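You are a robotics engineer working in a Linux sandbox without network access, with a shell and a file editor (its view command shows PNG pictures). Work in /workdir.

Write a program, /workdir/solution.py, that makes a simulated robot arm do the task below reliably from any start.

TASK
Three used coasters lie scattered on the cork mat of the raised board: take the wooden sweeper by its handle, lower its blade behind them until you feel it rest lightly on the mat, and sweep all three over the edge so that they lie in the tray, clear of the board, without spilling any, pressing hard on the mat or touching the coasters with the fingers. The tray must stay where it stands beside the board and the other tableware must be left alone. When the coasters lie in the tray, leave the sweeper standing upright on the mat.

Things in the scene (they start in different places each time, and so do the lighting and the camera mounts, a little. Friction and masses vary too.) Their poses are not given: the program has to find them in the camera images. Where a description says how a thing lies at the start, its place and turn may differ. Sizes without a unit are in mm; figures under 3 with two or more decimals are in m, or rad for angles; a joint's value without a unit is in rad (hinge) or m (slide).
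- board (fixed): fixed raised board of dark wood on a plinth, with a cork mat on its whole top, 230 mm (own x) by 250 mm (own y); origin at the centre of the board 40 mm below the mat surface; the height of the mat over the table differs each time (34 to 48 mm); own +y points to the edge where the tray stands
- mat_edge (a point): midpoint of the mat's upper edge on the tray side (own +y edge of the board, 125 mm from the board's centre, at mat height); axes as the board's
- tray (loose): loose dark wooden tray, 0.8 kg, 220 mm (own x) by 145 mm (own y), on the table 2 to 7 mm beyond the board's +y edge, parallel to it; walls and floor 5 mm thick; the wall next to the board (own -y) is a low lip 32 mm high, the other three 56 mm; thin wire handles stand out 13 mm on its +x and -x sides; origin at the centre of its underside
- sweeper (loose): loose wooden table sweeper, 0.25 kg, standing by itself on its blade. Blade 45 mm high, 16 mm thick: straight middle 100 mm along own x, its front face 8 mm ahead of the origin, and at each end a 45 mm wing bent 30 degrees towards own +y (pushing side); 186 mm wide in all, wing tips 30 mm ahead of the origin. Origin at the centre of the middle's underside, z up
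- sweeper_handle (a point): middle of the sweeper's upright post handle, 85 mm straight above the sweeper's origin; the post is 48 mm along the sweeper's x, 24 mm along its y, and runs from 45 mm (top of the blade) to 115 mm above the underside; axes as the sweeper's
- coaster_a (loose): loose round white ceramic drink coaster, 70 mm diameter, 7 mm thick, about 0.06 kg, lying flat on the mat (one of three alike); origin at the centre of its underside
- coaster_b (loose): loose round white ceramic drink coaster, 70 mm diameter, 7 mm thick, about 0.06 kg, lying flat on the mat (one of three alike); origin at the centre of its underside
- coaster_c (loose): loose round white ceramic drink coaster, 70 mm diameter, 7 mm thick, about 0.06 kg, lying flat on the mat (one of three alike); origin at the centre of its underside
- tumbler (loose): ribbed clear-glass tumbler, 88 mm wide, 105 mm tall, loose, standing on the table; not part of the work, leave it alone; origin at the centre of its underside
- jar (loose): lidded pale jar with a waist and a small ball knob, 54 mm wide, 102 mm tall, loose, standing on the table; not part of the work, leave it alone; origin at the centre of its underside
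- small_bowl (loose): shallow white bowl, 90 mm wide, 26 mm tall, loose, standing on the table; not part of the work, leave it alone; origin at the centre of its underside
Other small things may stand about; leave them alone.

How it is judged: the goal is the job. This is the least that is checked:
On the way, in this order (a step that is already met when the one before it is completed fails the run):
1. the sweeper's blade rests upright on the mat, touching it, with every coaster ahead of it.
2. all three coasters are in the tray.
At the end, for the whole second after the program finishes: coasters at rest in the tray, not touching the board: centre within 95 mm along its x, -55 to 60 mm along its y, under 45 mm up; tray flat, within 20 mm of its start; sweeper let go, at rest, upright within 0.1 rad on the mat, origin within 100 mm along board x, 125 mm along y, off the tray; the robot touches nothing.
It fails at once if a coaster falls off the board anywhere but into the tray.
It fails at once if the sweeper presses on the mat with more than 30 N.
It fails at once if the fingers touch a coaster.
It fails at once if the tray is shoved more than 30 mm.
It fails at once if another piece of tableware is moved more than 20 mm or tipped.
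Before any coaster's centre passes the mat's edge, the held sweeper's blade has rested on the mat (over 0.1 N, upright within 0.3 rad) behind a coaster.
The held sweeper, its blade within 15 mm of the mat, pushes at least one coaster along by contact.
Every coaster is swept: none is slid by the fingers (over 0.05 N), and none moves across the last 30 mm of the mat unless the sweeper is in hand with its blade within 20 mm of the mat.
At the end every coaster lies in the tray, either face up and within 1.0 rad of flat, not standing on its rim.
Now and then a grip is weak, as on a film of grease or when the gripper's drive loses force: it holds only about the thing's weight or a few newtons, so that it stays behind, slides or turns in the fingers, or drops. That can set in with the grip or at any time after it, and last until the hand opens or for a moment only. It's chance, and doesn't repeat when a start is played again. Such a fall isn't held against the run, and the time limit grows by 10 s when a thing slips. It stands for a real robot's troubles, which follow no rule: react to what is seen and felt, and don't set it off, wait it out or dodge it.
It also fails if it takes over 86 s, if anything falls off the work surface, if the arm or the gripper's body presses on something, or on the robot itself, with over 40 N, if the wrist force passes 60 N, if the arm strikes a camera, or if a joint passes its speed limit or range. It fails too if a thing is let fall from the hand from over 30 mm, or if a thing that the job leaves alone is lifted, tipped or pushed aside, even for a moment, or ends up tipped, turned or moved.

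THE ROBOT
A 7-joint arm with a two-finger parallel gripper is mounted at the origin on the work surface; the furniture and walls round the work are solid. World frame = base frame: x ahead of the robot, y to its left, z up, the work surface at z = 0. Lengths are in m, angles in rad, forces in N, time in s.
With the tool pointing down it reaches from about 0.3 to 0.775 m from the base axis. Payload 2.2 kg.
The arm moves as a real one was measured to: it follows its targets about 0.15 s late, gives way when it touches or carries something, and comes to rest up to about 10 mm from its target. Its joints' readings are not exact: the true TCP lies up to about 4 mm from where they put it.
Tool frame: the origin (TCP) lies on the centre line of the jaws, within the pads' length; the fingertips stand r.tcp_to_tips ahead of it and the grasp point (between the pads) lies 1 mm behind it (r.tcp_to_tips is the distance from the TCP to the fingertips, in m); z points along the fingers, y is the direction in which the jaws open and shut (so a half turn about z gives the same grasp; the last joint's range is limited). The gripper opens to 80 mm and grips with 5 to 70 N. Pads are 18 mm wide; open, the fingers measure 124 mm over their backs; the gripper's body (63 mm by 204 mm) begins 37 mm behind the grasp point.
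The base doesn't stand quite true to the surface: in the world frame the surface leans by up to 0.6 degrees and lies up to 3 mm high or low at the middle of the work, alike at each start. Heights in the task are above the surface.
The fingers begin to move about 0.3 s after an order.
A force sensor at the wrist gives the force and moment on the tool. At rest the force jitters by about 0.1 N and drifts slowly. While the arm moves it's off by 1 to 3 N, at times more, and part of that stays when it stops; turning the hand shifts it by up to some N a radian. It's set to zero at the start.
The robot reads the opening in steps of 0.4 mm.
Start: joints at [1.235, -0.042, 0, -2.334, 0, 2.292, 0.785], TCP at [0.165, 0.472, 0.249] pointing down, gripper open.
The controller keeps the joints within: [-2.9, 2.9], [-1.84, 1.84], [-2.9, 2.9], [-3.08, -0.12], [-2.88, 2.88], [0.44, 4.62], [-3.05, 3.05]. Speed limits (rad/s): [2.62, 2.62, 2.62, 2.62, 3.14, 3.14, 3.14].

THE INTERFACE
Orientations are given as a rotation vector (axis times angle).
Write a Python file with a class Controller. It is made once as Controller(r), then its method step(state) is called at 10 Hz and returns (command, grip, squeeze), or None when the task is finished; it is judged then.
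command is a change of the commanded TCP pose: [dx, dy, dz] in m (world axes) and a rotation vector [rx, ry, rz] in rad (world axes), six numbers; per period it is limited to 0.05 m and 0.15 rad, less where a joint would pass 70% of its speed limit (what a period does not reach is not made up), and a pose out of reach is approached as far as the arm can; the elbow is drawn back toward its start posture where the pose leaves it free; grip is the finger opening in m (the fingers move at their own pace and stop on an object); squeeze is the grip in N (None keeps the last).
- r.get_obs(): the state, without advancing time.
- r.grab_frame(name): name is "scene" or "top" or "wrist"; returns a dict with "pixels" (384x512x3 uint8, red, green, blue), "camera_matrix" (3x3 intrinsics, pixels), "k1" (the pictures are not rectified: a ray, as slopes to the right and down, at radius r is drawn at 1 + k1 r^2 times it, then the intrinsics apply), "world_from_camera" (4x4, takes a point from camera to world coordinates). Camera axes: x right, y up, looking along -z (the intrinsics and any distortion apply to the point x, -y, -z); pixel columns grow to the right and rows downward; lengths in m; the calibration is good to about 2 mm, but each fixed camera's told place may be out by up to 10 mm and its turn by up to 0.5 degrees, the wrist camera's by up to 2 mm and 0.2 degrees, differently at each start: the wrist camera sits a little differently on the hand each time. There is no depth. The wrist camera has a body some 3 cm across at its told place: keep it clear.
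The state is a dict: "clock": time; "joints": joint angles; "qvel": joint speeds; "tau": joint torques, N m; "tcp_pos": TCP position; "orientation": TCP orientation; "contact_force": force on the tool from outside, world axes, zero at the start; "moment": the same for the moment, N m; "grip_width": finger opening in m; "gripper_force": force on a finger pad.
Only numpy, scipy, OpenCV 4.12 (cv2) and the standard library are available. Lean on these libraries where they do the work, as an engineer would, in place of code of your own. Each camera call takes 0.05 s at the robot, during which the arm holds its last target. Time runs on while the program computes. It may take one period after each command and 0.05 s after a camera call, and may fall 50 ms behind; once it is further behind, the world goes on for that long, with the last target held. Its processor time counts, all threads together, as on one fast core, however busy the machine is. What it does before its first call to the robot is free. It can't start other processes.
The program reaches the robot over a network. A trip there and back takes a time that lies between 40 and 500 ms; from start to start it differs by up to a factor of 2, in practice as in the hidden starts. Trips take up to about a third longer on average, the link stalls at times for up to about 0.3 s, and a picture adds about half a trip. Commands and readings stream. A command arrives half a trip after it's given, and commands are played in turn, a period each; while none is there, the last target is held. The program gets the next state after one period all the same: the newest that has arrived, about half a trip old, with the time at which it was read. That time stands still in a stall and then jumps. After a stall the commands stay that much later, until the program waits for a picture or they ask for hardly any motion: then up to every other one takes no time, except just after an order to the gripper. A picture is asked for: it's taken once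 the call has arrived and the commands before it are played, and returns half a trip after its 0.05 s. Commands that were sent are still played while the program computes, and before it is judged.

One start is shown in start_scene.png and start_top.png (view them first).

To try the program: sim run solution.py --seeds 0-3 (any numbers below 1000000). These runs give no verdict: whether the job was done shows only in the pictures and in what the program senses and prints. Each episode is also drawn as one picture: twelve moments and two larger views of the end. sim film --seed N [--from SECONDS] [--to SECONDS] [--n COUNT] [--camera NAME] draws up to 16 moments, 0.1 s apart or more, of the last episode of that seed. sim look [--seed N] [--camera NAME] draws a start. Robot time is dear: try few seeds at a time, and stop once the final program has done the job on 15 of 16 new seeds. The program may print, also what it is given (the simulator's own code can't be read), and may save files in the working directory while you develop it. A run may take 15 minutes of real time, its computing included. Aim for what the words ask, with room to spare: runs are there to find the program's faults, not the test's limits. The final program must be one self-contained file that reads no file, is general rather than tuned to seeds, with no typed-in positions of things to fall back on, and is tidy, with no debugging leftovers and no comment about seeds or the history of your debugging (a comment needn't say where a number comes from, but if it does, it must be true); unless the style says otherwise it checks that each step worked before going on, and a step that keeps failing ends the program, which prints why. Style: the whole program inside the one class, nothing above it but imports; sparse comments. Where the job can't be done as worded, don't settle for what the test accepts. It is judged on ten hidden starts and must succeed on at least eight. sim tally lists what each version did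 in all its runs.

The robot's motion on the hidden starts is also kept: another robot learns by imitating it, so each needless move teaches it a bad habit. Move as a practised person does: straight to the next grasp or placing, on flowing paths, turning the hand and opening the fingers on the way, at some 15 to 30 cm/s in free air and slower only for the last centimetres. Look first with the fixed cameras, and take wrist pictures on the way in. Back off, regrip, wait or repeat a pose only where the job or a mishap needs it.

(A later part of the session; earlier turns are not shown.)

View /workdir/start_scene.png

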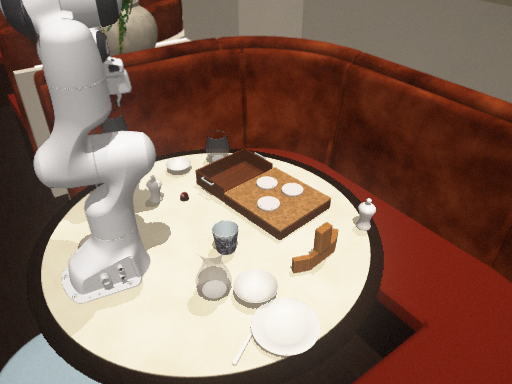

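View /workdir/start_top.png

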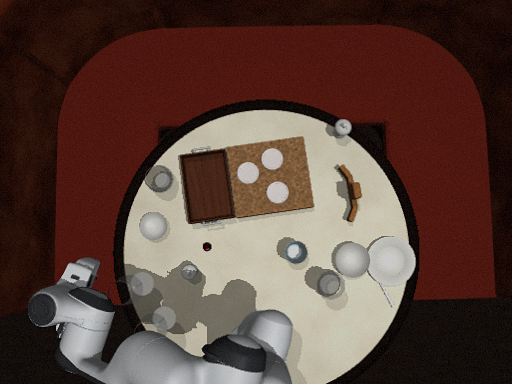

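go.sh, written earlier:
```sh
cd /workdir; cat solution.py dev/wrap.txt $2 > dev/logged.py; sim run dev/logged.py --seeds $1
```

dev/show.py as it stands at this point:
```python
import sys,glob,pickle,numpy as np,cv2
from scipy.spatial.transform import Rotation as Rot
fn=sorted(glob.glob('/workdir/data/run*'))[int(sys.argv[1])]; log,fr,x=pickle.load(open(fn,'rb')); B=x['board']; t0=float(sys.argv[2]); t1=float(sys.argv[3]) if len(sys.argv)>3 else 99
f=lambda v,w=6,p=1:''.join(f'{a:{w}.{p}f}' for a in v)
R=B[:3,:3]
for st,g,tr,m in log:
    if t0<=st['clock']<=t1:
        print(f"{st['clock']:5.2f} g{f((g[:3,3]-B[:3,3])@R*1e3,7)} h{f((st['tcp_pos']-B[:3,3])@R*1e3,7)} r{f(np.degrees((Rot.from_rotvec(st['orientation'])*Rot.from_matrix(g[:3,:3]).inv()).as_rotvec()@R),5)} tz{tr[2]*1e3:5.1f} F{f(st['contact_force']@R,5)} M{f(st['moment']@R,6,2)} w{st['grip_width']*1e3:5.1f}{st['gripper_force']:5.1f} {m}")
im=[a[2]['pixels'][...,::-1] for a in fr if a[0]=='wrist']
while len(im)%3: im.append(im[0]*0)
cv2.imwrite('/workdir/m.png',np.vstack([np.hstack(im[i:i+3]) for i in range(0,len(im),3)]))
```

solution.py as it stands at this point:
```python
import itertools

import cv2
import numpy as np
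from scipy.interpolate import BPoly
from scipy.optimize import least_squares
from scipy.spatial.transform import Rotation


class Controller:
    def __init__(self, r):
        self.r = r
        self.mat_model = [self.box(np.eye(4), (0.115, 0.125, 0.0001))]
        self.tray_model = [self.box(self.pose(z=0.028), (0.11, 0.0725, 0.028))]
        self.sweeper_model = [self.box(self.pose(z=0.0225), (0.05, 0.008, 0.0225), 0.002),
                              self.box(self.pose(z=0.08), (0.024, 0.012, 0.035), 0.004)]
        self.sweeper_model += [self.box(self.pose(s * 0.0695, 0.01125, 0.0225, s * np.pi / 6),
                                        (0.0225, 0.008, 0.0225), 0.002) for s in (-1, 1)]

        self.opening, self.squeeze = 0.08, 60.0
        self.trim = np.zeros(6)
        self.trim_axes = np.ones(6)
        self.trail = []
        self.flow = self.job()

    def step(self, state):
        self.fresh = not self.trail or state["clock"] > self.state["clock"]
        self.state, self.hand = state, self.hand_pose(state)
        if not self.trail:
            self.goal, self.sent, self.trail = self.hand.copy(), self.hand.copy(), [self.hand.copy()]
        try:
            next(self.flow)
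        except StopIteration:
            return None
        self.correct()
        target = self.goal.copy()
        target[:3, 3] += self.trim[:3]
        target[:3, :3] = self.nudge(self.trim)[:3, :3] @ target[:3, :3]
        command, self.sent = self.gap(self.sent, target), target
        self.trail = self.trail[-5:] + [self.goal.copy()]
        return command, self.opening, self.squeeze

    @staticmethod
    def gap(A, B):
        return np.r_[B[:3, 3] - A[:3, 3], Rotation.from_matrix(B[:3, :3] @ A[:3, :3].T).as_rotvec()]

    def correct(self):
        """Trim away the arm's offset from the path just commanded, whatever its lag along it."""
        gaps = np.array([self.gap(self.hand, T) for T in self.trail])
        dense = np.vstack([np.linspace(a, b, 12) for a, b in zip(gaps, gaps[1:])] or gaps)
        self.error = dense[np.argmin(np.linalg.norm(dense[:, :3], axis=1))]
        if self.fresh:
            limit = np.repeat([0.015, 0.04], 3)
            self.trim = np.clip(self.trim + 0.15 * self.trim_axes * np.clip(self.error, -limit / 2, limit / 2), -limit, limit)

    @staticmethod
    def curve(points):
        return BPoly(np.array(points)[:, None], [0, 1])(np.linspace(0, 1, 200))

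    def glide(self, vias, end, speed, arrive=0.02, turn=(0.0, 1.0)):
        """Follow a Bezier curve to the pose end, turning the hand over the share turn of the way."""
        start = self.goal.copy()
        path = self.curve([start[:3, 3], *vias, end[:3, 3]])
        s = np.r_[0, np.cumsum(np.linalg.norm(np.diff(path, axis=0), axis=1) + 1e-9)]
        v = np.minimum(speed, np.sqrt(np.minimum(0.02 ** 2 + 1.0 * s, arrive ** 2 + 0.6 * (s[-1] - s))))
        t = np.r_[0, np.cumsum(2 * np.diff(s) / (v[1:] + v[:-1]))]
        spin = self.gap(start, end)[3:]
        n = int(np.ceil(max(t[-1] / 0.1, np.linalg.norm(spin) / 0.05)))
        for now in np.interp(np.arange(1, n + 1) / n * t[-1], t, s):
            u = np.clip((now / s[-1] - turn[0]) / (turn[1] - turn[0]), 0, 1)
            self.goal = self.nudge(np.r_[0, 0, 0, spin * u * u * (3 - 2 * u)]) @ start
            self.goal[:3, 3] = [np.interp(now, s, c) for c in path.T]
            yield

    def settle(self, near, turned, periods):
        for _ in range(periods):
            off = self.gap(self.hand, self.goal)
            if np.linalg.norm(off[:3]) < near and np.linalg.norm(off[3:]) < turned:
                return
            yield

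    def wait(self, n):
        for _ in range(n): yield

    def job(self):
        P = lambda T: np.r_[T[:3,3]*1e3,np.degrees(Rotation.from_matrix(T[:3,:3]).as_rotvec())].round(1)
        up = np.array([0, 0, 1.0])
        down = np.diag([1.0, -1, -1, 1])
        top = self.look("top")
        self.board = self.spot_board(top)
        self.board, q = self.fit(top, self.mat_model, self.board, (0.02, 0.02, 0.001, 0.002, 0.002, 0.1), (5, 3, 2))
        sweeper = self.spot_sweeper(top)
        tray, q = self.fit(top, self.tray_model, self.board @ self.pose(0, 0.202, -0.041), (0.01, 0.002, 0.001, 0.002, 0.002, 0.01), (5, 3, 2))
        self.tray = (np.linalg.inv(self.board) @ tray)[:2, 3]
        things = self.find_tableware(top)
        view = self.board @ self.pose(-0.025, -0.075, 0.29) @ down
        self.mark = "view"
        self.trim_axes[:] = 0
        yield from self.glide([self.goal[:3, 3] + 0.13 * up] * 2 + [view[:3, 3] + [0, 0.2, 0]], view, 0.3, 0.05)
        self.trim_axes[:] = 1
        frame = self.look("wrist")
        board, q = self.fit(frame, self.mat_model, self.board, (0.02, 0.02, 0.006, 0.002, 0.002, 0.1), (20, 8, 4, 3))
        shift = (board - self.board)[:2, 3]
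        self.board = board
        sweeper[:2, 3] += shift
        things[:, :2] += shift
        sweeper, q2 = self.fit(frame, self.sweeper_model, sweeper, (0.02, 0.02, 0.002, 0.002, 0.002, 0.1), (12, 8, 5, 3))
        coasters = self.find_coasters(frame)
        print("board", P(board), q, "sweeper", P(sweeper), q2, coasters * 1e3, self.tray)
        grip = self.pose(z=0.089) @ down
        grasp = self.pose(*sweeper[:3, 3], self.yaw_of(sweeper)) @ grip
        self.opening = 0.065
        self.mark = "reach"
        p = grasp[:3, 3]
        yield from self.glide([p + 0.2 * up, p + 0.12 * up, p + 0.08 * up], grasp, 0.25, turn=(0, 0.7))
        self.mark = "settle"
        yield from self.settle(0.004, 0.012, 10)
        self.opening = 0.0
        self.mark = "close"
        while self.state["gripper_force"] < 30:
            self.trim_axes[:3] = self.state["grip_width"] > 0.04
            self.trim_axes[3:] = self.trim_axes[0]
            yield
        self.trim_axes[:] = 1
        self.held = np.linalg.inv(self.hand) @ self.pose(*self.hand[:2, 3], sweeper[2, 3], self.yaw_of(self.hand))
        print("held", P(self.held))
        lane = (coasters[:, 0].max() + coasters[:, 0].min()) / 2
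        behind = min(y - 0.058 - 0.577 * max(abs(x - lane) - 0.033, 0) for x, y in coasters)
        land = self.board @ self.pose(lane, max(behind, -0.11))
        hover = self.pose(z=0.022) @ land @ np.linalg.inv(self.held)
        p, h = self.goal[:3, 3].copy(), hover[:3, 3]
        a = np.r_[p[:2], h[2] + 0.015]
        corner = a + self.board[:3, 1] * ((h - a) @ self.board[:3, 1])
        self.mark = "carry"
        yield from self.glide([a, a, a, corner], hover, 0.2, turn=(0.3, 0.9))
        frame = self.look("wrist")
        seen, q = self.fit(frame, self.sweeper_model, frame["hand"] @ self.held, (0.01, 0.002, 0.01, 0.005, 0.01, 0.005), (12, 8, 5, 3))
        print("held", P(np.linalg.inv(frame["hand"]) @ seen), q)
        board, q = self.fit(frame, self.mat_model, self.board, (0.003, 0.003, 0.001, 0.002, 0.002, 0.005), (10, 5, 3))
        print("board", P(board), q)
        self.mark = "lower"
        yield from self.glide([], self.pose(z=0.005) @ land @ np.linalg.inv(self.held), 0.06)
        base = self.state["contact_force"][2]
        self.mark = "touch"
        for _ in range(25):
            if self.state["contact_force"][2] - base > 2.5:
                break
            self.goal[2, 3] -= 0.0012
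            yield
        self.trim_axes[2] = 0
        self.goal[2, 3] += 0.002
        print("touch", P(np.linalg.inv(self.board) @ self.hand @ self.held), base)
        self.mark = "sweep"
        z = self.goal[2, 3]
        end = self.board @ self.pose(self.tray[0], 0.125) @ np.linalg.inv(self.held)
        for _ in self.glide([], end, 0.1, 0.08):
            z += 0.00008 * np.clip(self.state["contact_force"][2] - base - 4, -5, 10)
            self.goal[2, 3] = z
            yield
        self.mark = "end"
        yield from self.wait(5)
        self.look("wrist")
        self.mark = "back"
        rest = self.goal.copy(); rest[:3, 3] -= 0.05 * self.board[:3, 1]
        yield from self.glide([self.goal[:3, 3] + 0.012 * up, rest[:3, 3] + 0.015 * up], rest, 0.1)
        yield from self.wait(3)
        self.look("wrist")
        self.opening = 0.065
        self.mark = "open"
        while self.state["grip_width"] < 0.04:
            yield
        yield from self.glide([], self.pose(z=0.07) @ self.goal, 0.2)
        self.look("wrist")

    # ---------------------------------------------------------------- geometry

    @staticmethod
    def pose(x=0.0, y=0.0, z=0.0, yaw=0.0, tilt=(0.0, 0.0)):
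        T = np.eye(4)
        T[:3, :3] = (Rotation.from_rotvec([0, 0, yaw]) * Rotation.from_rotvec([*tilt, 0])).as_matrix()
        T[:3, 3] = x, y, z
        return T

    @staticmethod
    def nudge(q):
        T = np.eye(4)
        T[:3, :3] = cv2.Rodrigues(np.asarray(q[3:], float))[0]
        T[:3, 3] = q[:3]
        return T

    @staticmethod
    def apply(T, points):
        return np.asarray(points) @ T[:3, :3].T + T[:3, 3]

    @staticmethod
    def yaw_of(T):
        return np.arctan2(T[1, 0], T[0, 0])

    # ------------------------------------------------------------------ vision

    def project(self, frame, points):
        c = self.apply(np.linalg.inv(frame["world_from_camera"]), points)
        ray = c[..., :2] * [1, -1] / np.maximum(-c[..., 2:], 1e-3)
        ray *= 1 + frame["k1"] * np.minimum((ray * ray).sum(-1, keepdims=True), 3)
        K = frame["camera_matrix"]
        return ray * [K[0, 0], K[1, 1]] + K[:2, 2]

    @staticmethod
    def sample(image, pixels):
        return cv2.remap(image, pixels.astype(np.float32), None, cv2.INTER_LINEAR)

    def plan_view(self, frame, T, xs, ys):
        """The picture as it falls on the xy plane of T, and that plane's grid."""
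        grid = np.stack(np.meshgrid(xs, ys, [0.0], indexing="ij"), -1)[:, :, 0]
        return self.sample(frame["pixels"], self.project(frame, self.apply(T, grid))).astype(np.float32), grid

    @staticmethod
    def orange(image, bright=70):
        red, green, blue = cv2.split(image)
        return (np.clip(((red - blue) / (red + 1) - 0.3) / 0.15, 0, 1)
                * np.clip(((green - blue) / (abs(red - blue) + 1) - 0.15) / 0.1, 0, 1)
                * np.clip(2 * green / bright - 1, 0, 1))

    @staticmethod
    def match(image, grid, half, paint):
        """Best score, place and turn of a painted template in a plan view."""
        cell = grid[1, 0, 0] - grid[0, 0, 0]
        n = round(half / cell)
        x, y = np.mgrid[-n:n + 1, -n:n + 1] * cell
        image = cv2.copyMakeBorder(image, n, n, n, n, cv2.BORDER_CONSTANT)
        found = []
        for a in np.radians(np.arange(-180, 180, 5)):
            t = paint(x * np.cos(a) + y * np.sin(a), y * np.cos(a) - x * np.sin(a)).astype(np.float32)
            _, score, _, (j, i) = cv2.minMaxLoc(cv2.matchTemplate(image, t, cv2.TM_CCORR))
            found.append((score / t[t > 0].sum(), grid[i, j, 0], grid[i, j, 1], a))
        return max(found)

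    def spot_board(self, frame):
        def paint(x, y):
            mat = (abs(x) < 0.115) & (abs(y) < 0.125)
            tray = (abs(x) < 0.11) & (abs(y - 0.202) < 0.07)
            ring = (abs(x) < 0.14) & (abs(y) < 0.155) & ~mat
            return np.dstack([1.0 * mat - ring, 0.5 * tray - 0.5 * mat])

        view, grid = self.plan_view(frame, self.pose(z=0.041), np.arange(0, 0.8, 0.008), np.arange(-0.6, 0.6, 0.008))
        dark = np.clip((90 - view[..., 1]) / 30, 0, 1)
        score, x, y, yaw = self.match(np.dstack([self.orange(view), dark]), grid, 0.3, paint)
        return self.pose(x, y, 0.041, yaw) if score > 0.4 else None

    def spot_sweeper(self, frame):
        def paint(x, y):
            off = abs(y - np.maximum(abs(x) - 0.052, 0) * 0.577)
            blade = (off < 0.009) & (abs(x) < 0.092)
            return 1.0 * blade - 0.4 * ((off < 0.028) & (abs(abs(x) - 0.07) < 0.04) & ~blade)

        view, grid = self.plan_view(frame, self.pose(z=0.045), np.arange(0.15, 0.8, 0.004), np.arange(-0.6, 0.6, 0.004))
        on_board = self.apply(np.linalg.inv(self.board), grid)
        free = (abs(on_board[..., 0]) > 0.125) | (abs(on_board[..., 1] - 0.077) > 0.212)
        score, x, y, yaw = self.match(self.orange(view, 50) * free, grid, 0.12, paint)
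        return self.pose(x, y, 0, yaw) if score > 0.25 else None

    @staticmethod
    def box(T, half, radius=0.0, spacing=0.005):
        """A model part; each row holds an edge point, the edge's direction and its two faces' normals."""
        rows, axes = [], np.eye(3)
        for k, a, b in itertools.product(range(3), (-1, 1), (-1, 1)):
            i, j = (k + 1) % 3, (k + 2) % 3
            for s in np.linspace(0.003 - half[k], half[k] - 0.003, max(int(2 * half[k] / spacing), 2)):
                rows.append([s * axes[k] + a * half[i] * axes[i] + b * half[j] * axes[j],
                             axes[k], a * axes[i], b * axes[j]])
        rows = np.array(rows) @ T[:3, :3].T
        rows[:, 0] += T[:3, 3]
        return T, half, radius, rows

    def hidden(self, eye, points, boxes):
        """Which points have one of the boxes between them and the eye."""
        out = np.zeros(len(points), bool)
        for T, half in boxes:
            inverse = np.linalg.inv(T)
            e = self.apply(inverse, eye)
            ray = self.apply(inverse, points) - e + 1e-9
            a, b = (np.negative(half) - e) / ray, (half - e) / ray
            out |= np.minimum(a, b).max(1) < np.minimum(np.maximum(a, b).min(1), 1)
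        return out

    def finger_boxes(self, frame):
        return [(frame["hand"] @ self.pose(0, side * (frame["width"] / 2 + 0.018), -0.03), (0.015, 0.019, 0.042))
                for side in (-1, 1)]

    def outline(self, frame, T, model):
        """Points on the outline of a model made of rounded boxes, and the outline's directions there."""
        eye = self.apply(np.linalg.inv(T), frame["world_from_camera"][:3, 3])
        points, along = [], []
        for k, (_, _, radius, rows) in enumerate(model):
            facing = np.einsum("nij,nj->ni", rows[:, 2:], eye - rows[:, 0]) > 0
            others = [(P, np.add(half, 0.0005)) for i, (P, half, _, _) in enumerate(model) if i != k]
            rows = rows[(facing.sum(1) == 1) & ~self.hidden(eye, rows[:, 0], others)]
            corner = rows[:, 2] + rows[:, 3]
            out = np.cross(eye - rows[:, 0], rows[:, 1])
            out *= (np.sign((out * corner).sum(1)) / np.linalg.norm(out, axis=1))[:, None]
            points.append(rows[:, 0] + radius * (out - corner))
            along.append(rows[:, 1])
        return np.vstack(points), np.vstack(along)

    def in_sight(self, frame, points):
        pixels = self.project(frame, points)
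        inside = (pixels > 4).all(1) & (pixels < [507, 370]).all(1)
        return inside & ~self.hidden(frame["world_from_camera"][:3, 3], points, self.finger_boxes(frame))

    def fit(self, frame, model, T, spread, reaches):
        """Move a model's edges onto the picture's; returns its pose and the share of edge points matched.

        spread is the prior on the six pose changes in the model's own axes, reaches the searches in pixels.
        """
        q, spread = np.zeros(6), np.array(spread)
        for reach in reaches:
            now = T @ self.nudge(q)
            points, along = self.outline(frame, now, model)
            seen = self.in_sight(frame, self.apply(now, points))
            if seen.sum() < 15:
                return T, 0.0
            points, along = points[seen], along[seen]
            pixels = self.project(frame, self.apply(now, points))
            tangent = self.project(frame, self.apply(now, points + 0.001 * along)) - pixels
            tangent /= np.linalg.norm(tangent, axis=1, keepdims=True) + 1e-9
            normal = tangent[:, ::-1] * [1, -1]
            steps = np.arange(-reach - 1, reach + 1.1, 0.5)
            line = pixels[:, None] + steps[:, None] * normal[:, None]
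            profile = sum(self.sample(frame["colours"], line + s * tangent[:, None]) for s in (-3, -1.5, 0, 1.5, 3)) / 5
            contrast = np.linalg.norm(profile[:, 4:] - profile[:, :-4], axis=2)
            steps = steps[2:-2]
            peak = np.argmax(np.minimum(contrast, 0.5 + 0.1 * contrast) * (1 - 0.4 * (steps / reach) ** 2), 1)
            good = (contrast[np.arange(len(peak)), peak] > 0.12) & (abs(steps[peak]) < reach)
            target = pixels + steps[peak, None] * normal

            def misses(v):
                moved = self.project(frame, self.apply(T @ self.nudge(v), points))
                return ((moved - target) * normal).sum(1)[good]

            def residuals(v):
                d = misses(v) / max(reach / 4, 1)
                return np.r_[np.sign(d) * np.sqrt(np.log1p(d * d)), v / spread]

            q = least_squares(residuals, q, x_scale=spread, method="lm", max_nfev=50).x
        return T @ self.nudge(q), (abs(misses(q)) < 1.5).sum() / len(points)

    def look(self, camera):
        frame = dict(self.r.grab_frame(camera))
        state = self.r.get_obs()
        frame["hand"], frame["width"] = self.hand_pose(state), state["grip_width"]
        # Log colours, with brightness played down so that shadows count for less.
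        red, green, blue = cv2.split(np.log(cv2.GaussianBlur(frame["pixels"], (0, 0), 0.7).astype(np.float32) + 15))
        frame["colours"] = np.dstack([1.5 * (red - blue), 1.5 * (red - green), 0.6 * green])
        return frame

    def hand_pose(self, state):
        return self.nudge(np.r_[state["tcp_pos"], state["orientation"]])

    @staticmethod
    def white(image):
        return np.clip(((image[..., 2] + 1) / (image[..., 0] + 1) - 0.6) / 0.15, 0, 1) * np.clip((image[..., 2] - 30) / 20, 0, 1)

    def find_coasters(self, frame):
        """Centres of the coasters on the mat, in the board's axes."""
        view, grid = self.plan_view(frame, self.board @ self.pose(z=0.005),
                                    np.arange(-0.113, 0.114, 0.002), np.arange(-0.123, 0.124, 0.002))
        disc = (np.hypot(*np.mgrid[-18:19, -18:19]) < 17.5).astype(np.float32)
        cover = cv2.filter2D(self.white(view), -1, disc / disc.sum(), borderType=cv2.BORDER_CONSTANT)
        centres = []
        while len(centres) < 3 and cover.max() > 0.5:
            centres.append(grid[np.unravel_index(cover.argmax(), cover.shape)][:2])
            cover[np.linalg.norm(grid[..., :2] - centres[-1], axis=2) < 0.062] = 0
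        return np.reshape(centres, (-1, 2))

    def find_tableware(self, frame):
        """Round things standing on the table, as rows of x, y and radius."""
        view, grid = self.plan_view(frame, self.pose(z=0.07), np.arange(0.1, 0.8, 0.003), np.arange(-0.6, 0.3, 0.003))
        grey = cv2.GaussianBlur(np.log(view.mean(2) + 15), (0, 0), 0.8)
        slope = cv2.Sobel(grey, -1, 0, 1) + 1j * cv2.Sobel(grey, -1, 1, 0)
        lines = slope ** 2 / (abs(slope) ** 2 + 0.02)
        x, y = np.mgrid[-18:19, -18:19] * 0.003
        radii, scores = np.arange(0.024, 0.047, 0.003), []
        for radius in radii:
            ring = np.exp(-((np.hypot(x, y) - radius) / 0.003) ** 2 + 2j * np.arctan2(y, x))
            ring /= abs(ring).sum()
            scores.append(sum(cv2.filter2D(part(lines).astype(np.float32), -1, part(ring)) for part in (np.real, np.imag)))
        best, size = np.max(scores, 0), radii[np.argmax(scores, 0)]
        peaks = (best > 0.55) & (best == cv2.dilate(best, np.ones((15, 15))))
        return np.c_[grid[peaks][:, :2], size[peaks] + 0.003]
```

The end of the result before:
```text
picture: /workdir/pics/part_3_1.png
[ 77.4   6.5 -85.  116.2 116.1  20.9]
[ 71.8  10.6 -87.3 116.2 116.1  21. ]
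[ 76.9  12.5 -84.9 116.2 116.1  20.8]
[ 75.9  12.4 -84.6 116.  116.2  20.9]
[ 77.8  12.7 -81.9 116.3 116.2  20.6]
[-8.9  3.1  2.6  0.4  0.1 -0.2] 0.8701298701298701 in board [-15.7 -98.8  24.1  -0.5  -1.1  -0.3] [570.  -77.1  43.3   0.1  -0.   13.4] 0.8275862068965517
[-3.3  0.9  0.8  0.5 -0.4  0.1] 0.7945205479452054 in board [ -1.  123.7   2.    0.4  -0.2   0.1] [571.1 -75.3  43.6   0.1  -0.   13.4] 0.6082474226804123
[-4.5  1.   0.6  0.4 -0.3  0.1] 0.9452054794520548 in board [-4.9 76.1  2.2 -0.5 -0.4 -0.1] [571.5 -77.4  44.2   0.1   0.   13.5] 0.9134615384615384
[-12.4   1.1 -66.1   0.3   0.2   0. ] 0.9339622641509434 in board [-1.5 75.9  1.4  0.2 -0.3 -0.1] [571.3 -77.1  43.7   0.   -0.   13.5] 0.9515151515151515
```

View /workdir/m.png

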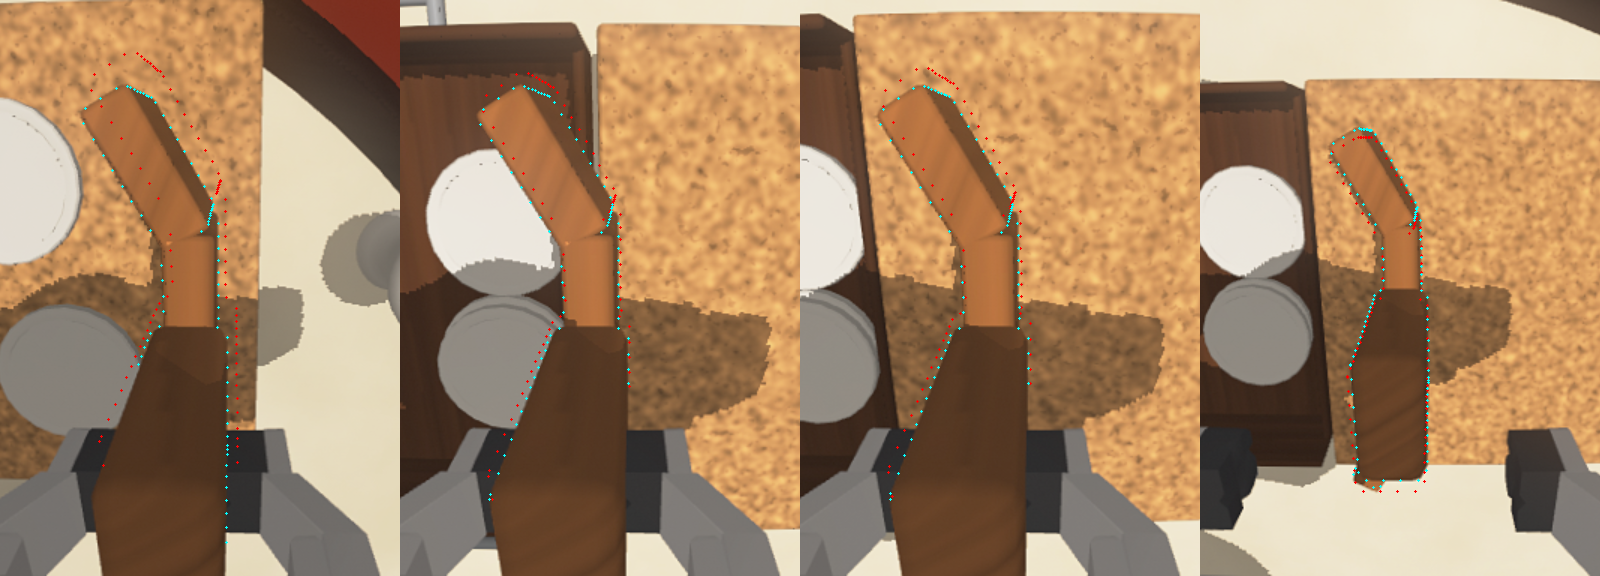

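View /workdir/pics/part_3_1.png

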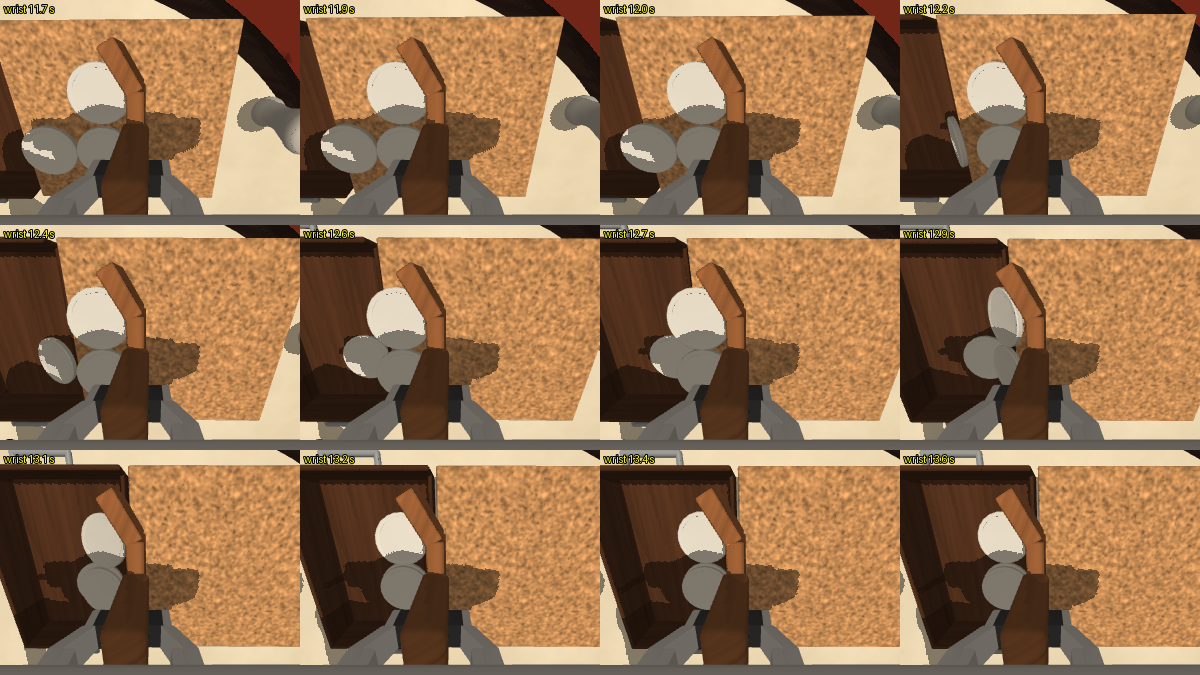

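```bash
cd /workdir; cat > solution.py <<'E'
import itertools

import cv2
import numpy as np
from scipy.interpolate import BPoly
from scipy.optimize import least_squares
from scipy.spatial.transform import Rotation


class Controller:
    """Sweeps three coasters off the mat into the tray. Poses are 4x4; the board's lies on top of the mat."""

    UP = np.array([0.0, 0.0, 1.0])
    DOWN = np.diag([1.0, -1.0, -1.0, 1.0])
    EDGE = 0.125
    GRIP_HEIGHT = 0.089
    SQUEEZE = 60.0
    PRESS = 3.0

    class Mishap(Exception):
        """The sweeper has to be let go and taken afresh."""

    class Failure(Exception):
        """The job cannot go on."""

    def __init__(self, r):
        self.r = r
        self.mat_model = [self.box(np.eye(4), (0.115, self.EDGE, 0.0001))]
        self.tray_model = [self.box(self.pose(z=0.028), (0.11, 0.0725, 0.028))]
        self.sweeper_model = [self.box(self.pose(z=0.0225), (0.05, 0.008, 0.0225), 0.002),
                              self.box(self.pose(z=0.08), (0.024, 0.012, 0.035), 0.004)]
        self.sweeper_model += [self.box(self.pose(side * 0.0695, 0.01125, 0.0225, side * np.pi / 6),
                                        (0.0225, 0.008, 0.0225), 0.002) for side in (-1, 1)]
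        self.opening = 0.08
        self.trim, self.trim_axes = np.zeros(6), np.zeros(6)
        self.state = self.held = self.mount = None
        self.watching = False
        self.flow = self.job()

    def step(self, state):
        first = self.state is None
        self.fresh = first or state["clock"] > self.state["clock"]
        self.state, self.force = state, np.asarray(state["contact_force"])
        self.hand = self.nudge(np.r_[state["tcp_pos"], state["orientation"]])
        if first:
            self.goal, self.sent, self.trail = self.hand.copy(), self.hand.copy(), [self.hand.copy()] * 2
        try:
            trouble = self.trouble()
            self.flow.throw(trouble) if trouble else next(self.flow)
        except StopIteration:
            return None
        except self.Failure as why:
            print("Stopped:", why)
            return None
        self.retrim()
        target = self.shifted(self.goal, self.trim)
        command, self.sent = self.gap(self.sent, target), target
        self.trail = self.trail[-5:] + [self.goal.copy()]
        return command, self.opening, self.SQUEEZE

    def trouble(self):
        if not self.watching:
            return None
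        if np.linalg.norm(self.force) > 18:
            return self.Mishap("the tool met resistance")
        if self.held is not None:
            if not self.gripping():
                return self.Mishap("the grip gave way")
            self.last_held = self.hand
        return None

    def gripping(self):
        return 0.0215 < self.state["grip_width"] < 0.0258 and self.state["gripper_force"] > self.SQUEEZE / 3

    # The job

    def job(self):
        self.survey_table()
        yield from self.fly_in()
        self.survey_board()
        for _ in range(5):
            try:
                self.watching = True
                yield from self.take_sweeper()
                if (yield from self.clear_mat()):
                    break
            except self.Mishap as what:
                print("Mishap:", what)
                yield from self.recover()
        else:
            raise self.Failure("the sweeper kept slipping or knocking")
        print("Done: the coasters lie in the tray and the sweeper stands on the mat.")

    def survey_table(self):
        frame = self.look("top")
        self.board, _ = self.fit(frame, self.mat_model, self.spot_board(frame), self.spread(0.02, 0.001), (5, 3, 2))
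        self.sweeper = self.spot_sweeper(frame)
        tray, _ = self.fit(frame, self.tray_model, self.board @ self.pose(0, 0.202, -0.041),
                           (0.01, 0.002, 0.001, 0.002, 0.002, 0.01), (5, 3, 2))
        self.tray = self.on_board(tray)[:2, 3]
        self.tableware = self.find_tableware(frame)
        # The arm is still at rest, so this picture tells where the camera sits on the hand.
        self.mount = np.linalg.inv(self.r.grab_frame("wrist")["world_from_camera"]) @ self.hand

    def fly_in(self):
        """Rise clear of the tall glassware and fly to where the wrist camera sees board and sweeper."""
        view = self.board @ self.pose(-0.025, -0.075, 0.29) @ self.DOWN
        rise = self.goal[:3, 3] + 0.13 * self.UP
        along = view[:3, 3] - self.sweeper[:3, 3]
        along *= [1, 1, 0] / np.linalg.norm(along[:2])
        yield from self.glide([rise, rise, view[:3, 3] + 0.15 * along], view, 0.3, arrive=0.05)

    def survey_board(self):
        frame = self.look("wrist")
        board, matched = self.fit(frame, self.mat_model, self.board, self.spread(0.02, 0.006), (22, 10, 4, 3))
        if matched < 0.6:
            raise self.Failure("the wrist camera cannot make out the mat")
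        shift = (board - self.board)[:2, 3]
        self.board = board
        self.tableware[:, :2] += shift
        self.coasters = self.find_coasters(frame)
        if len(self.coasters) < 3:
            raise self.Failure("fewer than three coasters are in sight on the mat")
        self.sweeper[:2, 3] += shift
        self.sweeper = self.find_sweeper(frame, [self.sweeper], 0.016, 0.1)

    def take_sweeper(self):
        grasp = self.sweeper @ self.pose(z=self.GRIP_HEIGHT) @ self.DOWN
        p, above = grasp[:3, 3], self.goal[2, 3] - grasp[2, 3]
        self.opening = 0.06
        for _ in self.glide([p + share * above * self.UP for share in (0.8, 0.5, 0.35)], grasp, 0.25, turn=(0, 0.7)):
            self.trim_axes[:] = self.goal[2, 3] < p[2] + 0.06
            yield
        yield from self.until(lambda: np.linalg.norm(self.hand[:3, 3] - p) < 0.007, 1.5, "the handle was not reached")
        self.opening = 0.0
        self.trim_axes[3:] = 0
        yield from self.until(self.gripping, 2.5, "the fingers got no firm hold of the handle")
        # The pads centre and turn the sweeper; it keeps its place along the blade and stays upright.
        standing = self.pose(*self.hand[:2, 3], self.sweeper[2, 3], self.yaw_of(self.hand))
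        standing = standing @ self.pose(x=(np.linalg.inv(standing) @ self.sweeper)[0, 3])
        self.held, self.last_held = np.linalg.inv(self.hand) @ standing, self.hand
        self.trim_axes[:] = 0

    def clear_mat(self):
        for _ in range(3):
            if len(self.coasters):
                yield from self.get_behind()
                yield from self.sweep()
            yield from self.park()
            if not len(self.coasters):
                yield from self.let_go()
                return True
        yield from self.let_go()
        raise self.Failure("a coaster will not go into the tray")

    def landing(self):
        """Where the blade comes down: behind every coaster, wings included, and in line with them."""
        x, y = self.coasters.T
        lane = (x.max() + x.min()) / 2
        lane = np.clip(self.tray[0], min(x.max() - 0.055, lane), max(x.min() + 0.055, lane))
        behind = np.min(y - 0.06 - 0.577 * np.maximum(abs(x - lane) - 0.033, 0))
        return self.board @ self.pose(np.clip(lane, -0.06, 0.06), np.clip(behind, -0.11, 0.08))

    def get_behind(self):
        land = self.landing()
        off = np.linalg.inv(land) @ self.hand @ self.held
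        if abs(off[0, 3]) < 0.012 and abs(off[1, 3] - 0.005) < 0.02 and off[2, 3] < 0.01:
            land = self.board @ self.pose(*self.on_board(self.hand @ self.held)[:2, 3])
            yield from self.glide([], self.carrying(self.pose(z=0.01) @ land), 0.06)
        else:
            hover = self.carrying(self.pose(z=0.022) @ land)
            yield from self.glide(self.route(hover), hover, 0.2, turn=(0.25, 0.85))
        self.check_hold()
        yield from self.lower(land)

    def route(self, hover):
        """Via points that carry the blade low and round the tableware, or else over it."""
        start, end = self.goal[:3, 3], hover[:3, 3]
        lift = np.r_[start[:2], end[2] + 0.015]
        if self.over_mat(self.goal @ self.held):
            return [lift, lift, end + 0.015 * self.UP]
        across, ahead = self.board[:3, 0], self.board[:3, 1]
        corner = lift + ahead * ((end - lift) @ ahead)
        blade = np.array([(x, 0.577 * max(abs(x) - 0.05, 0), 0) for x in np.linspace(-0.088, 0.088, 9)])
        turning = np.clip((np.linspace(0, 1, 200) - 0.45) / 0.45, 0, 1)[:, None, None]
        blades = (1 - turning) * (blade @ (self.goal @ self.held)[:3, :3].T) + turning * (blade @ self.board[:3, :3].T)
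        things = self.tableware[[not self.over_mat(self.pose(x, y)) for x, y, _ in self.tableware]]
        straight = (lift + end) / 2 + 0.0075 * self.UP
        options = []
        for via in [straight, (straight + corner) / 2] + [corner + s * across for s in (0, -0.03, 0.03, -0.06, 0.06)]:
            swept = (self.curve([start, lift, lift, lift, via, end])[:, None] + blades).reshape(-1, 1, 3)
            room = np.min(np.linalg.norm(swept[..., :2] - things[:, :2], axis=2) - things[:, 2] - 0.008, initial=1)
            options.append((min(room, 0.035), via))
        room, via = max(options, key=lambda option: option[0])
        if room > 0.012:
            return [lift, lift, lift, via]
        return [lift + 0.075 * self.UP] * 4 + [end + 0.11 * self.UP] * 3

    def check_hold(self):
        frame = self.look("wrist")
        expected = frame["hand"] @ self.held
        seen, matched = self.fit(frame, self.sweeper_model, expected, (0.01, 0.002, 0.01, 0.005, 0.03, 0.005), (12, 8, 5, 3))
        moved = self.gap(np.eye(4), np.linalg.inv(expected) @ seen)
        if matched < 0.5 or abs(moved[0]) > 0.012 or abs(moved[2]) > 0.008 or abs(moved[4]) > 0.04:
            raise self.Mishap("the sweeper has shifted in the fingers")
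        self.held = self.held @ self.pose(x=moved[0])

    def lower(self, place, margin=0.004):
        """Bring the blade down on place until the wrist feels it rest."""
        self.trim_axes[:] = 0, 0, 0, 1, 1, 1
        loads = []
        for _ in self.glide([], self.carrying(self.pose(z=margin) @ place), 0.06):
            loads.append(self.force[2])
            yield
        loads.append(self.force[2])
        self.unloaded = np.median(loads[-5:])
        felt = 0
        while felt < 2:
            depth = place[2, 3] - (self.hand @ self.held)[2, 3]
            if depth > 0.008 or place[2, 3] - (self.goal @ self.held)[2, 3] > 0.025:
                raise self.Mishap("the blade was not felt to come to rest")
            self.goal[2, 3] -= 0.0004 if felt else 0.0016
            yield
            if self.fresh:
                felt = felt + 1 if self.force[2] - self.unloaded > 2.0 else 0
        self.goal[2, 3] += 0.003
        self.rest_height = (self.hand @ self.held)[2, 3]

    def sweep(self):
        end = self.carrying(self.board @ self.pose(self.tray[0], self.EDGE + 0.002))
        in_line = self.carrying(self.board @ self.pose(self.tray[0], self.EDGE - 0.06))[:3, 3]
        if (in_line - self.goal[:3, 3]) @ self.board[:3, 1] < 0.03:
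            in_line = (end[:3, 3] + self.goal[:3, 3]) / 2
        height = lowest = self.goal[2, 3]
        self.trim_axes[:] = 1, 1, 0, 1, 1, 1
        for _ in self.glide([in_line, in_line], end, 0.17, arrive=0.08, accel=0.15):
            if self.fresh:
                height += 0.00015 * np.clip(self.force[2] - self.unloaded - self.PRESS, -4, 10)
            self.goal[2, 3] = height = max(height, lowest - 0.006)
            yield
        self.trim_axes[:] = 0
        yield from self.until(lambda: self.on_board(self.hand @ self.held)[1, 3] > self.EDGE - 0.012, 1.5,
                              "the blade did not reach the edge")

    def park(self):
        """Draw the blade back from the edge, stand it on the mat and see what is left to sweep."""
        place = self.board @ self.pose(self.tray[0], self.EDGE - 0.055)
        place[2, 3] = self.rest_height
        hover = self.carrying(self.pose(z=0.008) @ place)
        yield from self.glide([self.goal[:3, 3] + 0.018 * self.UP, hover[:3, 3] + 0.008 * self.UP], hover, 0.12)
        self.coasters = self.find_leftovers(self.look("wrist"))
        if not len(self.coasters):
            yield from self.lower(place, 0.001)

    def release(self):
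        self.sweeper, self.held = self.hand @ self.held, None
        self.opening = 0.06
        yield from self.until(lambda: self.state["grip_width"] > 0.03, 2.0, "the fingers did not open")

    def let_go(self):
        yield from self.release()
        self.trim_axes[:] = 0
        yield from self.glide([], self.pose(z=0.07) @ self.goal, 0.2)
        self.sweeper = self.find_sweeper(self.look("wrist"), [self.upright(self.sweeper)], 0.012, 0.1)
        if not self.over_mat(self.sweeper):
            raise self.Mishap("the sweeper does not stand well on the mat")

    def recover(self):
        """Stand the sweeper down if it is still in hand, let go, and find it and the coasters anew."""
        self.watching = False
        self.trim_axes[:] = 0
        guess = self.sweeper
        if self.held is not None:
            guess = self.last_held @ self.held
            if self.state["grip_width"] > 0.018:
                yield from self.stand_down(guess)
                guess = self.hand @ self.held
        self.held, self.opening = None, 0.06
        for _ in range(20):
            if self.state["grip_width"] > 0.05:
                break
            yield
        view = self.upright(guess) @ self.pose(0.01, 0.02, 0.24) @ self.DOWN
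        rise = np.r_[self.goal[:2, 3], view[2, 3]]
        yield from self.glide([rise, rise], view, 0.25, turn=(0.5, 1))
        frame = self.look("wrist")
        guesses = [self.pose(*guess[:2, 3], z, self.yaw_of(guess)) for z in (0.0, self.board[2, 3])]
        self.sweeper = self.find_sweeper(frame, guesses, 0.06, 0.5)
        if self.over_mat(self.sweeper):
            self.coasters = self.find_leftovers(frame)

    def stand_down(self, last):
        """Go back to where the sweeper was last safely held and lower it on the mat, or else where it was taken."""
        if self.over_mat(last, 0.0):
            x, y = self.on_board(last)[:2, 3]
            place = self.board @ self.pose(x, np.clip(y - 0.005, -0.108, self.EDGE - 0.04))
        else:
            place = self.sweeper
        height = max(last[2, 3] - place[2, 3], 0.0)
        yield from self.glide([], self.carrying(self.pose(z=height) @ place), 0.15)
        unloaded = min(self.force[2], -1.0)
        for _ in self.glide([], self.carrying(self.pose(z=-0.002) @ place), 0.04):
            if self.force[2] - unloaded > 5:
                break
            yield

    # Motion

    def retrim(self):
        """Trim away the arm's offset from the path just commanded, whatever its lag along that path."""
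        if self.fresh:
            gaps = np.array([self.gap(self.hand, T) for T in self.trail])
            gaps = np.linspace(gaps[:-1], gaps[1:], 12).reshape(-1, 6)
            error = gaps[np.argmin(np.linalg.norm(gaps[:, :3], axis=1))]
            limit = np.repeat([0.012, 0.035], 3)
            self.trim = np.clip(self.trim + 0.15 * self.trim_axes * np.clip(error, -limit / 2, limit / 2), -limit, limit)

    @staticmethod
    def curve(points):
        return BPoly(np.array(points)[:, None], [0, 1])(np.linspace(0, 1, 200))

    def glide(self, vias, end, speed, arrive=0.02, accel=0.5, turn=(0.0, 1.0)):
        """Follow a Bezier curve to the pose end, turning the hand over the given part of the way."""
        start = self.goal.copy()
        path = self.curve([start[:3, 3], *vias, end[:3, 3]])
        s = np.r_[0, np.cumsum(np.linalg.norm(np.diff(path, axis=0), axis=1) + 1e-9)]
        v = np.minimum(speed, np.sqrt(np.minimum(0.02 ** 2 + 2 * accel * s, arrive ** 2 + 0.6 * (s[-1] - s))))
        t = np.r_[0, np.cumsum(2 * np.diff(s) / (v[1:] + v[:-1]))]
        spin = self.gap(start, end)[3:]
        n = int(np.ceil(max(t[-1] / 0.1, np.linalg.norm(spin) / (turn[1] - turn[0]) / 0.06)))
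        for now in np.interp(np.arange(1, n + 1) / n * t[-1], t, s):
            u = np.clip((now / s[-1] - turn[0]) / (turn[1] - turn[0]), 0, 1)
            self.goal = self.shifted(start, np.r_[0, 0, 0, spin * u * u * (3 - 2 * u)])
            self.goal[:3, 3] = [np.interp(now, s, coordinate) for coordinate in path.T]
            yield

    def until(self, condition, seconds, complaint):
        for _ in range(round(seconds * 10)):
            if condition():
                return
            yield
        raise self.Mishap(complaint)

    # Geometry

    @staticmethod
    def pose(x=0.0, y=0.0, z=0.0, yaw=0.0):
        c, s = np.cos(yaw), np.sin(yaw)
        return np.array([[c, -s, 0, x], [s, c, 0, y], [0, 0, 1, z], [0, 0, 0, 1]])

    @staticmethod
    def nudge(q):
        T = np.eye(4)
        T[:3, :3] = cv2.Rodrigues(np.asarray(q[3:], float))[0]
        T[:3, 3] = q[:3]
        return T

    def shifted(self, T, q):
        out = self.nudge(q) @ T
        out[:3, 3] = T[:3, 3] + q[:3]
        return out

    @staticmethod
    def gap(A, B):
        return np.r_[B[:3, 3] - A[:3, 3], Rotation.from_matrix(B[:3, :3] @ A[:3, :3].T).as_rotvec()]

    @staticmethod
    def apply(T, points):
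        return np.asarray(points) @ T[:3, :3].T + T[:3, 3]

    @staticmethod
    def yaw_of(T):
        return np.arctan2(T[1, 0], T[0, 0])

    def upright(self, T):
        return self.pose(*T[:3, 3], self.yaw_of(T))

    def on_board(self, T):
        return np.linalg.inv(self.board) @ T

    def over_mat(self, T, margin=0.005):
        x, y = self.on_board(T)[:2, 3]
        return abs(x) < 0.1 and margin - self.EDGE < y < self.EDGE + 0.01 - 4 * margin

    def carrying(self, sweeper):
        return sweeper @ np.linalg.inv(self.held)

    # Vision

E
python3 - <<'E'
s=open('/workdir/dev/vision.txt').read()
s=s[s.index('    def project'):]
s=s.replace('''        return self.pose(x, y, 0.041, yaw) if score > 0.4 else None''','''        if score < 0.4:
            raise self.Failure("the board is not in sight")
        return self.pose(x, y, 0.041, yaw)''')
s=s.replace('''        return self.pose(x, y, 0, yaw) if score > 0.25 else None''','''        if score < 0.25:
            raise self.Failure("the sweeper is not in sight")
        return self.pose(x, y, 0, yaw)''')
s=s.replace('''        state = self.r.get_obs()
        frame["hand"], frame["width"] = self.hand_pose(state), state["grip_width"]
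''','''        frame["hand"] = frame["world_from_camera"] @ self.mount if camera == "wrist" else self.hand
        frame["width"] = self.state["grip_width"]
''')
s=s.replace('''    def hand_pose(self, state):
        return self.nudge(np.r_[state["tcp_pos"], state["orientation"]])

''','''    @staticmethod
    def spread(level, height):
        return level, level, height, 0.002, 0.002, 0.1

    def find_sweeper(self, frame, guesses, span, swing):
        """The upright sweeper's pose, looked for within span and swing of each guess."""
        slope = cv2.Sobel(frame["colours"], -1, 1, 0) + 1j * cv2.Sobel(frame["colours"], -1, 0, 1)
        lines = (slope ** 2).sum(2) / ((abs(slope) ** 2).sum(2) + 0.1)
        lines = cv2.GaussianBlur(np.dstack([lines.real, lines.imag]).astype(np.float32), (0, 0), 2)
        steps = np.arange(-span, span + 0.001, 0.004)
        shifts = np.array([(x, y, 0) for x in steps for y in steps])
        found = []
        for guess, yaw in itertools.product(guesses, np.linspace(-swing, swing, 2 * int(swing / 0.07) + 1)):
            T = guess @ self.pose(yaw=yaw)
            points, along = (rows[::2] for rows in self.outline(frame, T, self.sweeper_model))
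            dx, dy = (self.project(frame, self.apply(T, points + 0.001 * along))
                      - self.project(frame, self.apply(T, points))).T
            angle = 2 * np.arctan2(dy, dx)
            met = self.sample(lines, self.project(frame, self.apply(T, points) + shifts[:, None]))
            scores = -(met * np.c_[np.cos(angle), np.sin(angle)]).mean((1, 2))
            found.append((scores.max(), self.pose(*shifts[scores.argmax()]) @ T))
        fits = [self.fit(frame, self.sweeper_model, T, self.spread(0.01, 0.002), (6, 4, 3))
                for _, T in sorted(found, key=lambda f: -f[0])[:2]]
        sweeper, matched = max(fits, key=lambda f: f[1])
        if matched < 0.6:
            raise self.Failure("the sweeper is not seen standing upright")
        return self.upright(sweeper)

''')
s=s.replace('''    def find_tableware''','''    def find_leftovers(self, frame):
        """Coasters still on the mat or reaching back to its edge, in the board's axes."""
        board, matched = self.fit(frame, self.mat_model, self.board, (0.004, 0.004, 0.002, 0.002, 0.002, 0.01), (10, 5, 3))
        view, grid = self.plan_view(frame, board if matched > 0.4 else self.board,
                                    np.arange(-0.108, 0.109, 0.001), np.arange(-0.12, self.EDGE + 0.0025, 0.001))
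        clear = self.in_sight(frame, self.apply(board, grid.reshape(-1, 3))).reshape(grid.shape[:2])
        white = cv2.morphologyEx(((self.white(view) > 0.5) & clear).astype(np.uint8), cv2.MORPH_OPEN, np.ones((9, 2)))
        count, labels = cv2.connectedComponents(white)
        centres = []
        for patch in (grid[labels == k] for k in range(1, count)):
            left, right, back = patch[:, 0].min(), patch[:, 0].max(), patch[:, 1].min()
            inset = min(0.035, (right - left) / 2)
            centres += [(left + inset, back + 0.035), (right - inset, back + 0.035)]
        return np.reshape(centres, (-1, 2))

    def find_tableware''')
open('/workdir/solution.py','a').write(s)
E
python3 - <<'E'
s=open('/workdir/dev/wrap.txt').read()
s=s.replace("    def where(s):",'''    def fit(s, f, m, T, sp, re):
        T2, q = super().fit(f, m, T, sp, re)
        s.notes.append('%s %.2f %s' % ('mat' if m is s.mat_model else 'sw' if m is s.sweeper_model else 'tray', q, (s.gap(T, T2) * [1e3, 1e3, 1e3, 57, 57, 57]).round(1).tolist()))
        return T2, q
    def route(s, h):
        v = super().route(h); s.notes.append('route %s' % [(x*1e3).round().tolist() for x in [v[0], v[-1], h[:3, 3]]]); return v
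    def find_leftovers(s, f):
        v = super().find_leftovers(f); print('left', (v*1e3).round().tolist()); return v
    def where(s):''').replace("s.log, s.fr, s.mark = [], [], ''","s.log, s.fr, s.mark, s.notes = [], [], '', []").replace("('board', 'held', 'tray')","('board', 'held', 'tray', 'notes', 'unloaded', 'mount')")
open('/workdir/dev/wrap.txt','w').write(s)
E
cat > dev/sum.py <<'E'
import sys,glob,pickle,numpy as np,cv2
n=int(sys.argv[1]); rows=[]
for fn in sorted(glob.glob('/workdir/data/run*'))[-n:]:
    log,fr,x=pickle.load(open(fn,'rb')); B=x['board']; R=B[:3,:3]
    sw=[l for l in log if 'sweep.' in l[3]]
    if sw:
        F=np.array([l[0]['contact_force'][2]-x['unloaded'] for l in sw]); P=np.array([(l[0]['tcp_pos']-B[:3,3])@R*1e3 for l in sw]); G=np.array([(l[1][:3,3]-B[:3,3])@R*1e3 for l in sw])
        print(fn[-9:],'mat %.0f'%(B[2,3]*1e3),'T %.1f'%log[-1][0]['clock'],'F %.1f %.1f %.1f'%(F.min(),F.mean(),F.max()),'dz %.1f %.1f'%((P[:,2]-P[0,2]).min(),(P[:,2]-P[0,2]).max()),'land',(P[0]-G[0]).round(1)[:2],'xerr end %.1f'%np.abs(P[P[:,1]>75,0]-G[-1,0]).max(initial=0),'ymax %.0f'%max((l[0]['tcp_pos']-B[:3,3])@R[:,1]*1e3 for l in log if 'clear' in l[3]),'tray',(x['tray']*1e3).round())
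    if len(sys.argv)>2:
        for s in x['notes']: print('    ',s)
    im=[a[2]['pixels'][...,::-1] for a in fr if a[0]=='wrist']
    rows.append(np.hstack([im[-2][:,:300],im[-1][:,:300]]) if len(im)>1 else np.zeros((384,600,3),np.uint8))
while len(rows)%3: rows.append(rows[0]*0)
cv2.imwrite('/workdir/m.png',np.vstack([np.hstack(rows[i:i+3]) for i in range(0,len(rows),3)]))
E
bash dev/go.sh 2-4; python3 dev/sum.py 3 v
```

View /workdir/m.png

```text
seed 2: ran (16.47 s, 0.32 s of it while the program computed)
  peaks (forces smoothed over 0.04 s; joint_speed as a share of its limit): {'wrist_N': 7.57, 'joint_speed': 0.23}
  printed:
    left []
    Done: the coasters lie in the tray and the sweeper stands on the mat.
    /workdir/data/run17992179118.pkl
seed 3: ran (16.12 s, 0.33 s of it while the program computed)
  peaks (forces smoothed over 0.04 s; joint_speed as a share of its limit): {'wrist_N': 7.81, 'joint_speed': 0.23}
  printed:
    left []
    Done: the coasters lie in the tray and the sweeper stands on the mat.
    /workdir/data/run17992179118.pkl
seed 4: ran (15.82 s, 0.33 s of it while the program computed)
  peaks (forces smoothed over 0.04 s; joint_speed as a share of its limit): {'wrist_N': 9.17, 'joint_speed': 0.21}
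  printed:
    left []
    Done: the coasters lie in the tray and the sweeper stands on the mat.
    /workdir/data/run17992179119.pkl
seed 2 drawn, picture: /workdir/pics/film_8_2.png
seed 3 drawn, picture: /workdir/pics/film_8_3.png
seed 4 drawn, picture: /workdir/pics/film_8_4.png
3 run
Traceback (most recent call last):
  File "/workdir/dev/sum.py", line 10, in <module>
    for s in x['notes']: print('    ',s)
             ~^^^^^^^^^
KeyError: 'notes'
```

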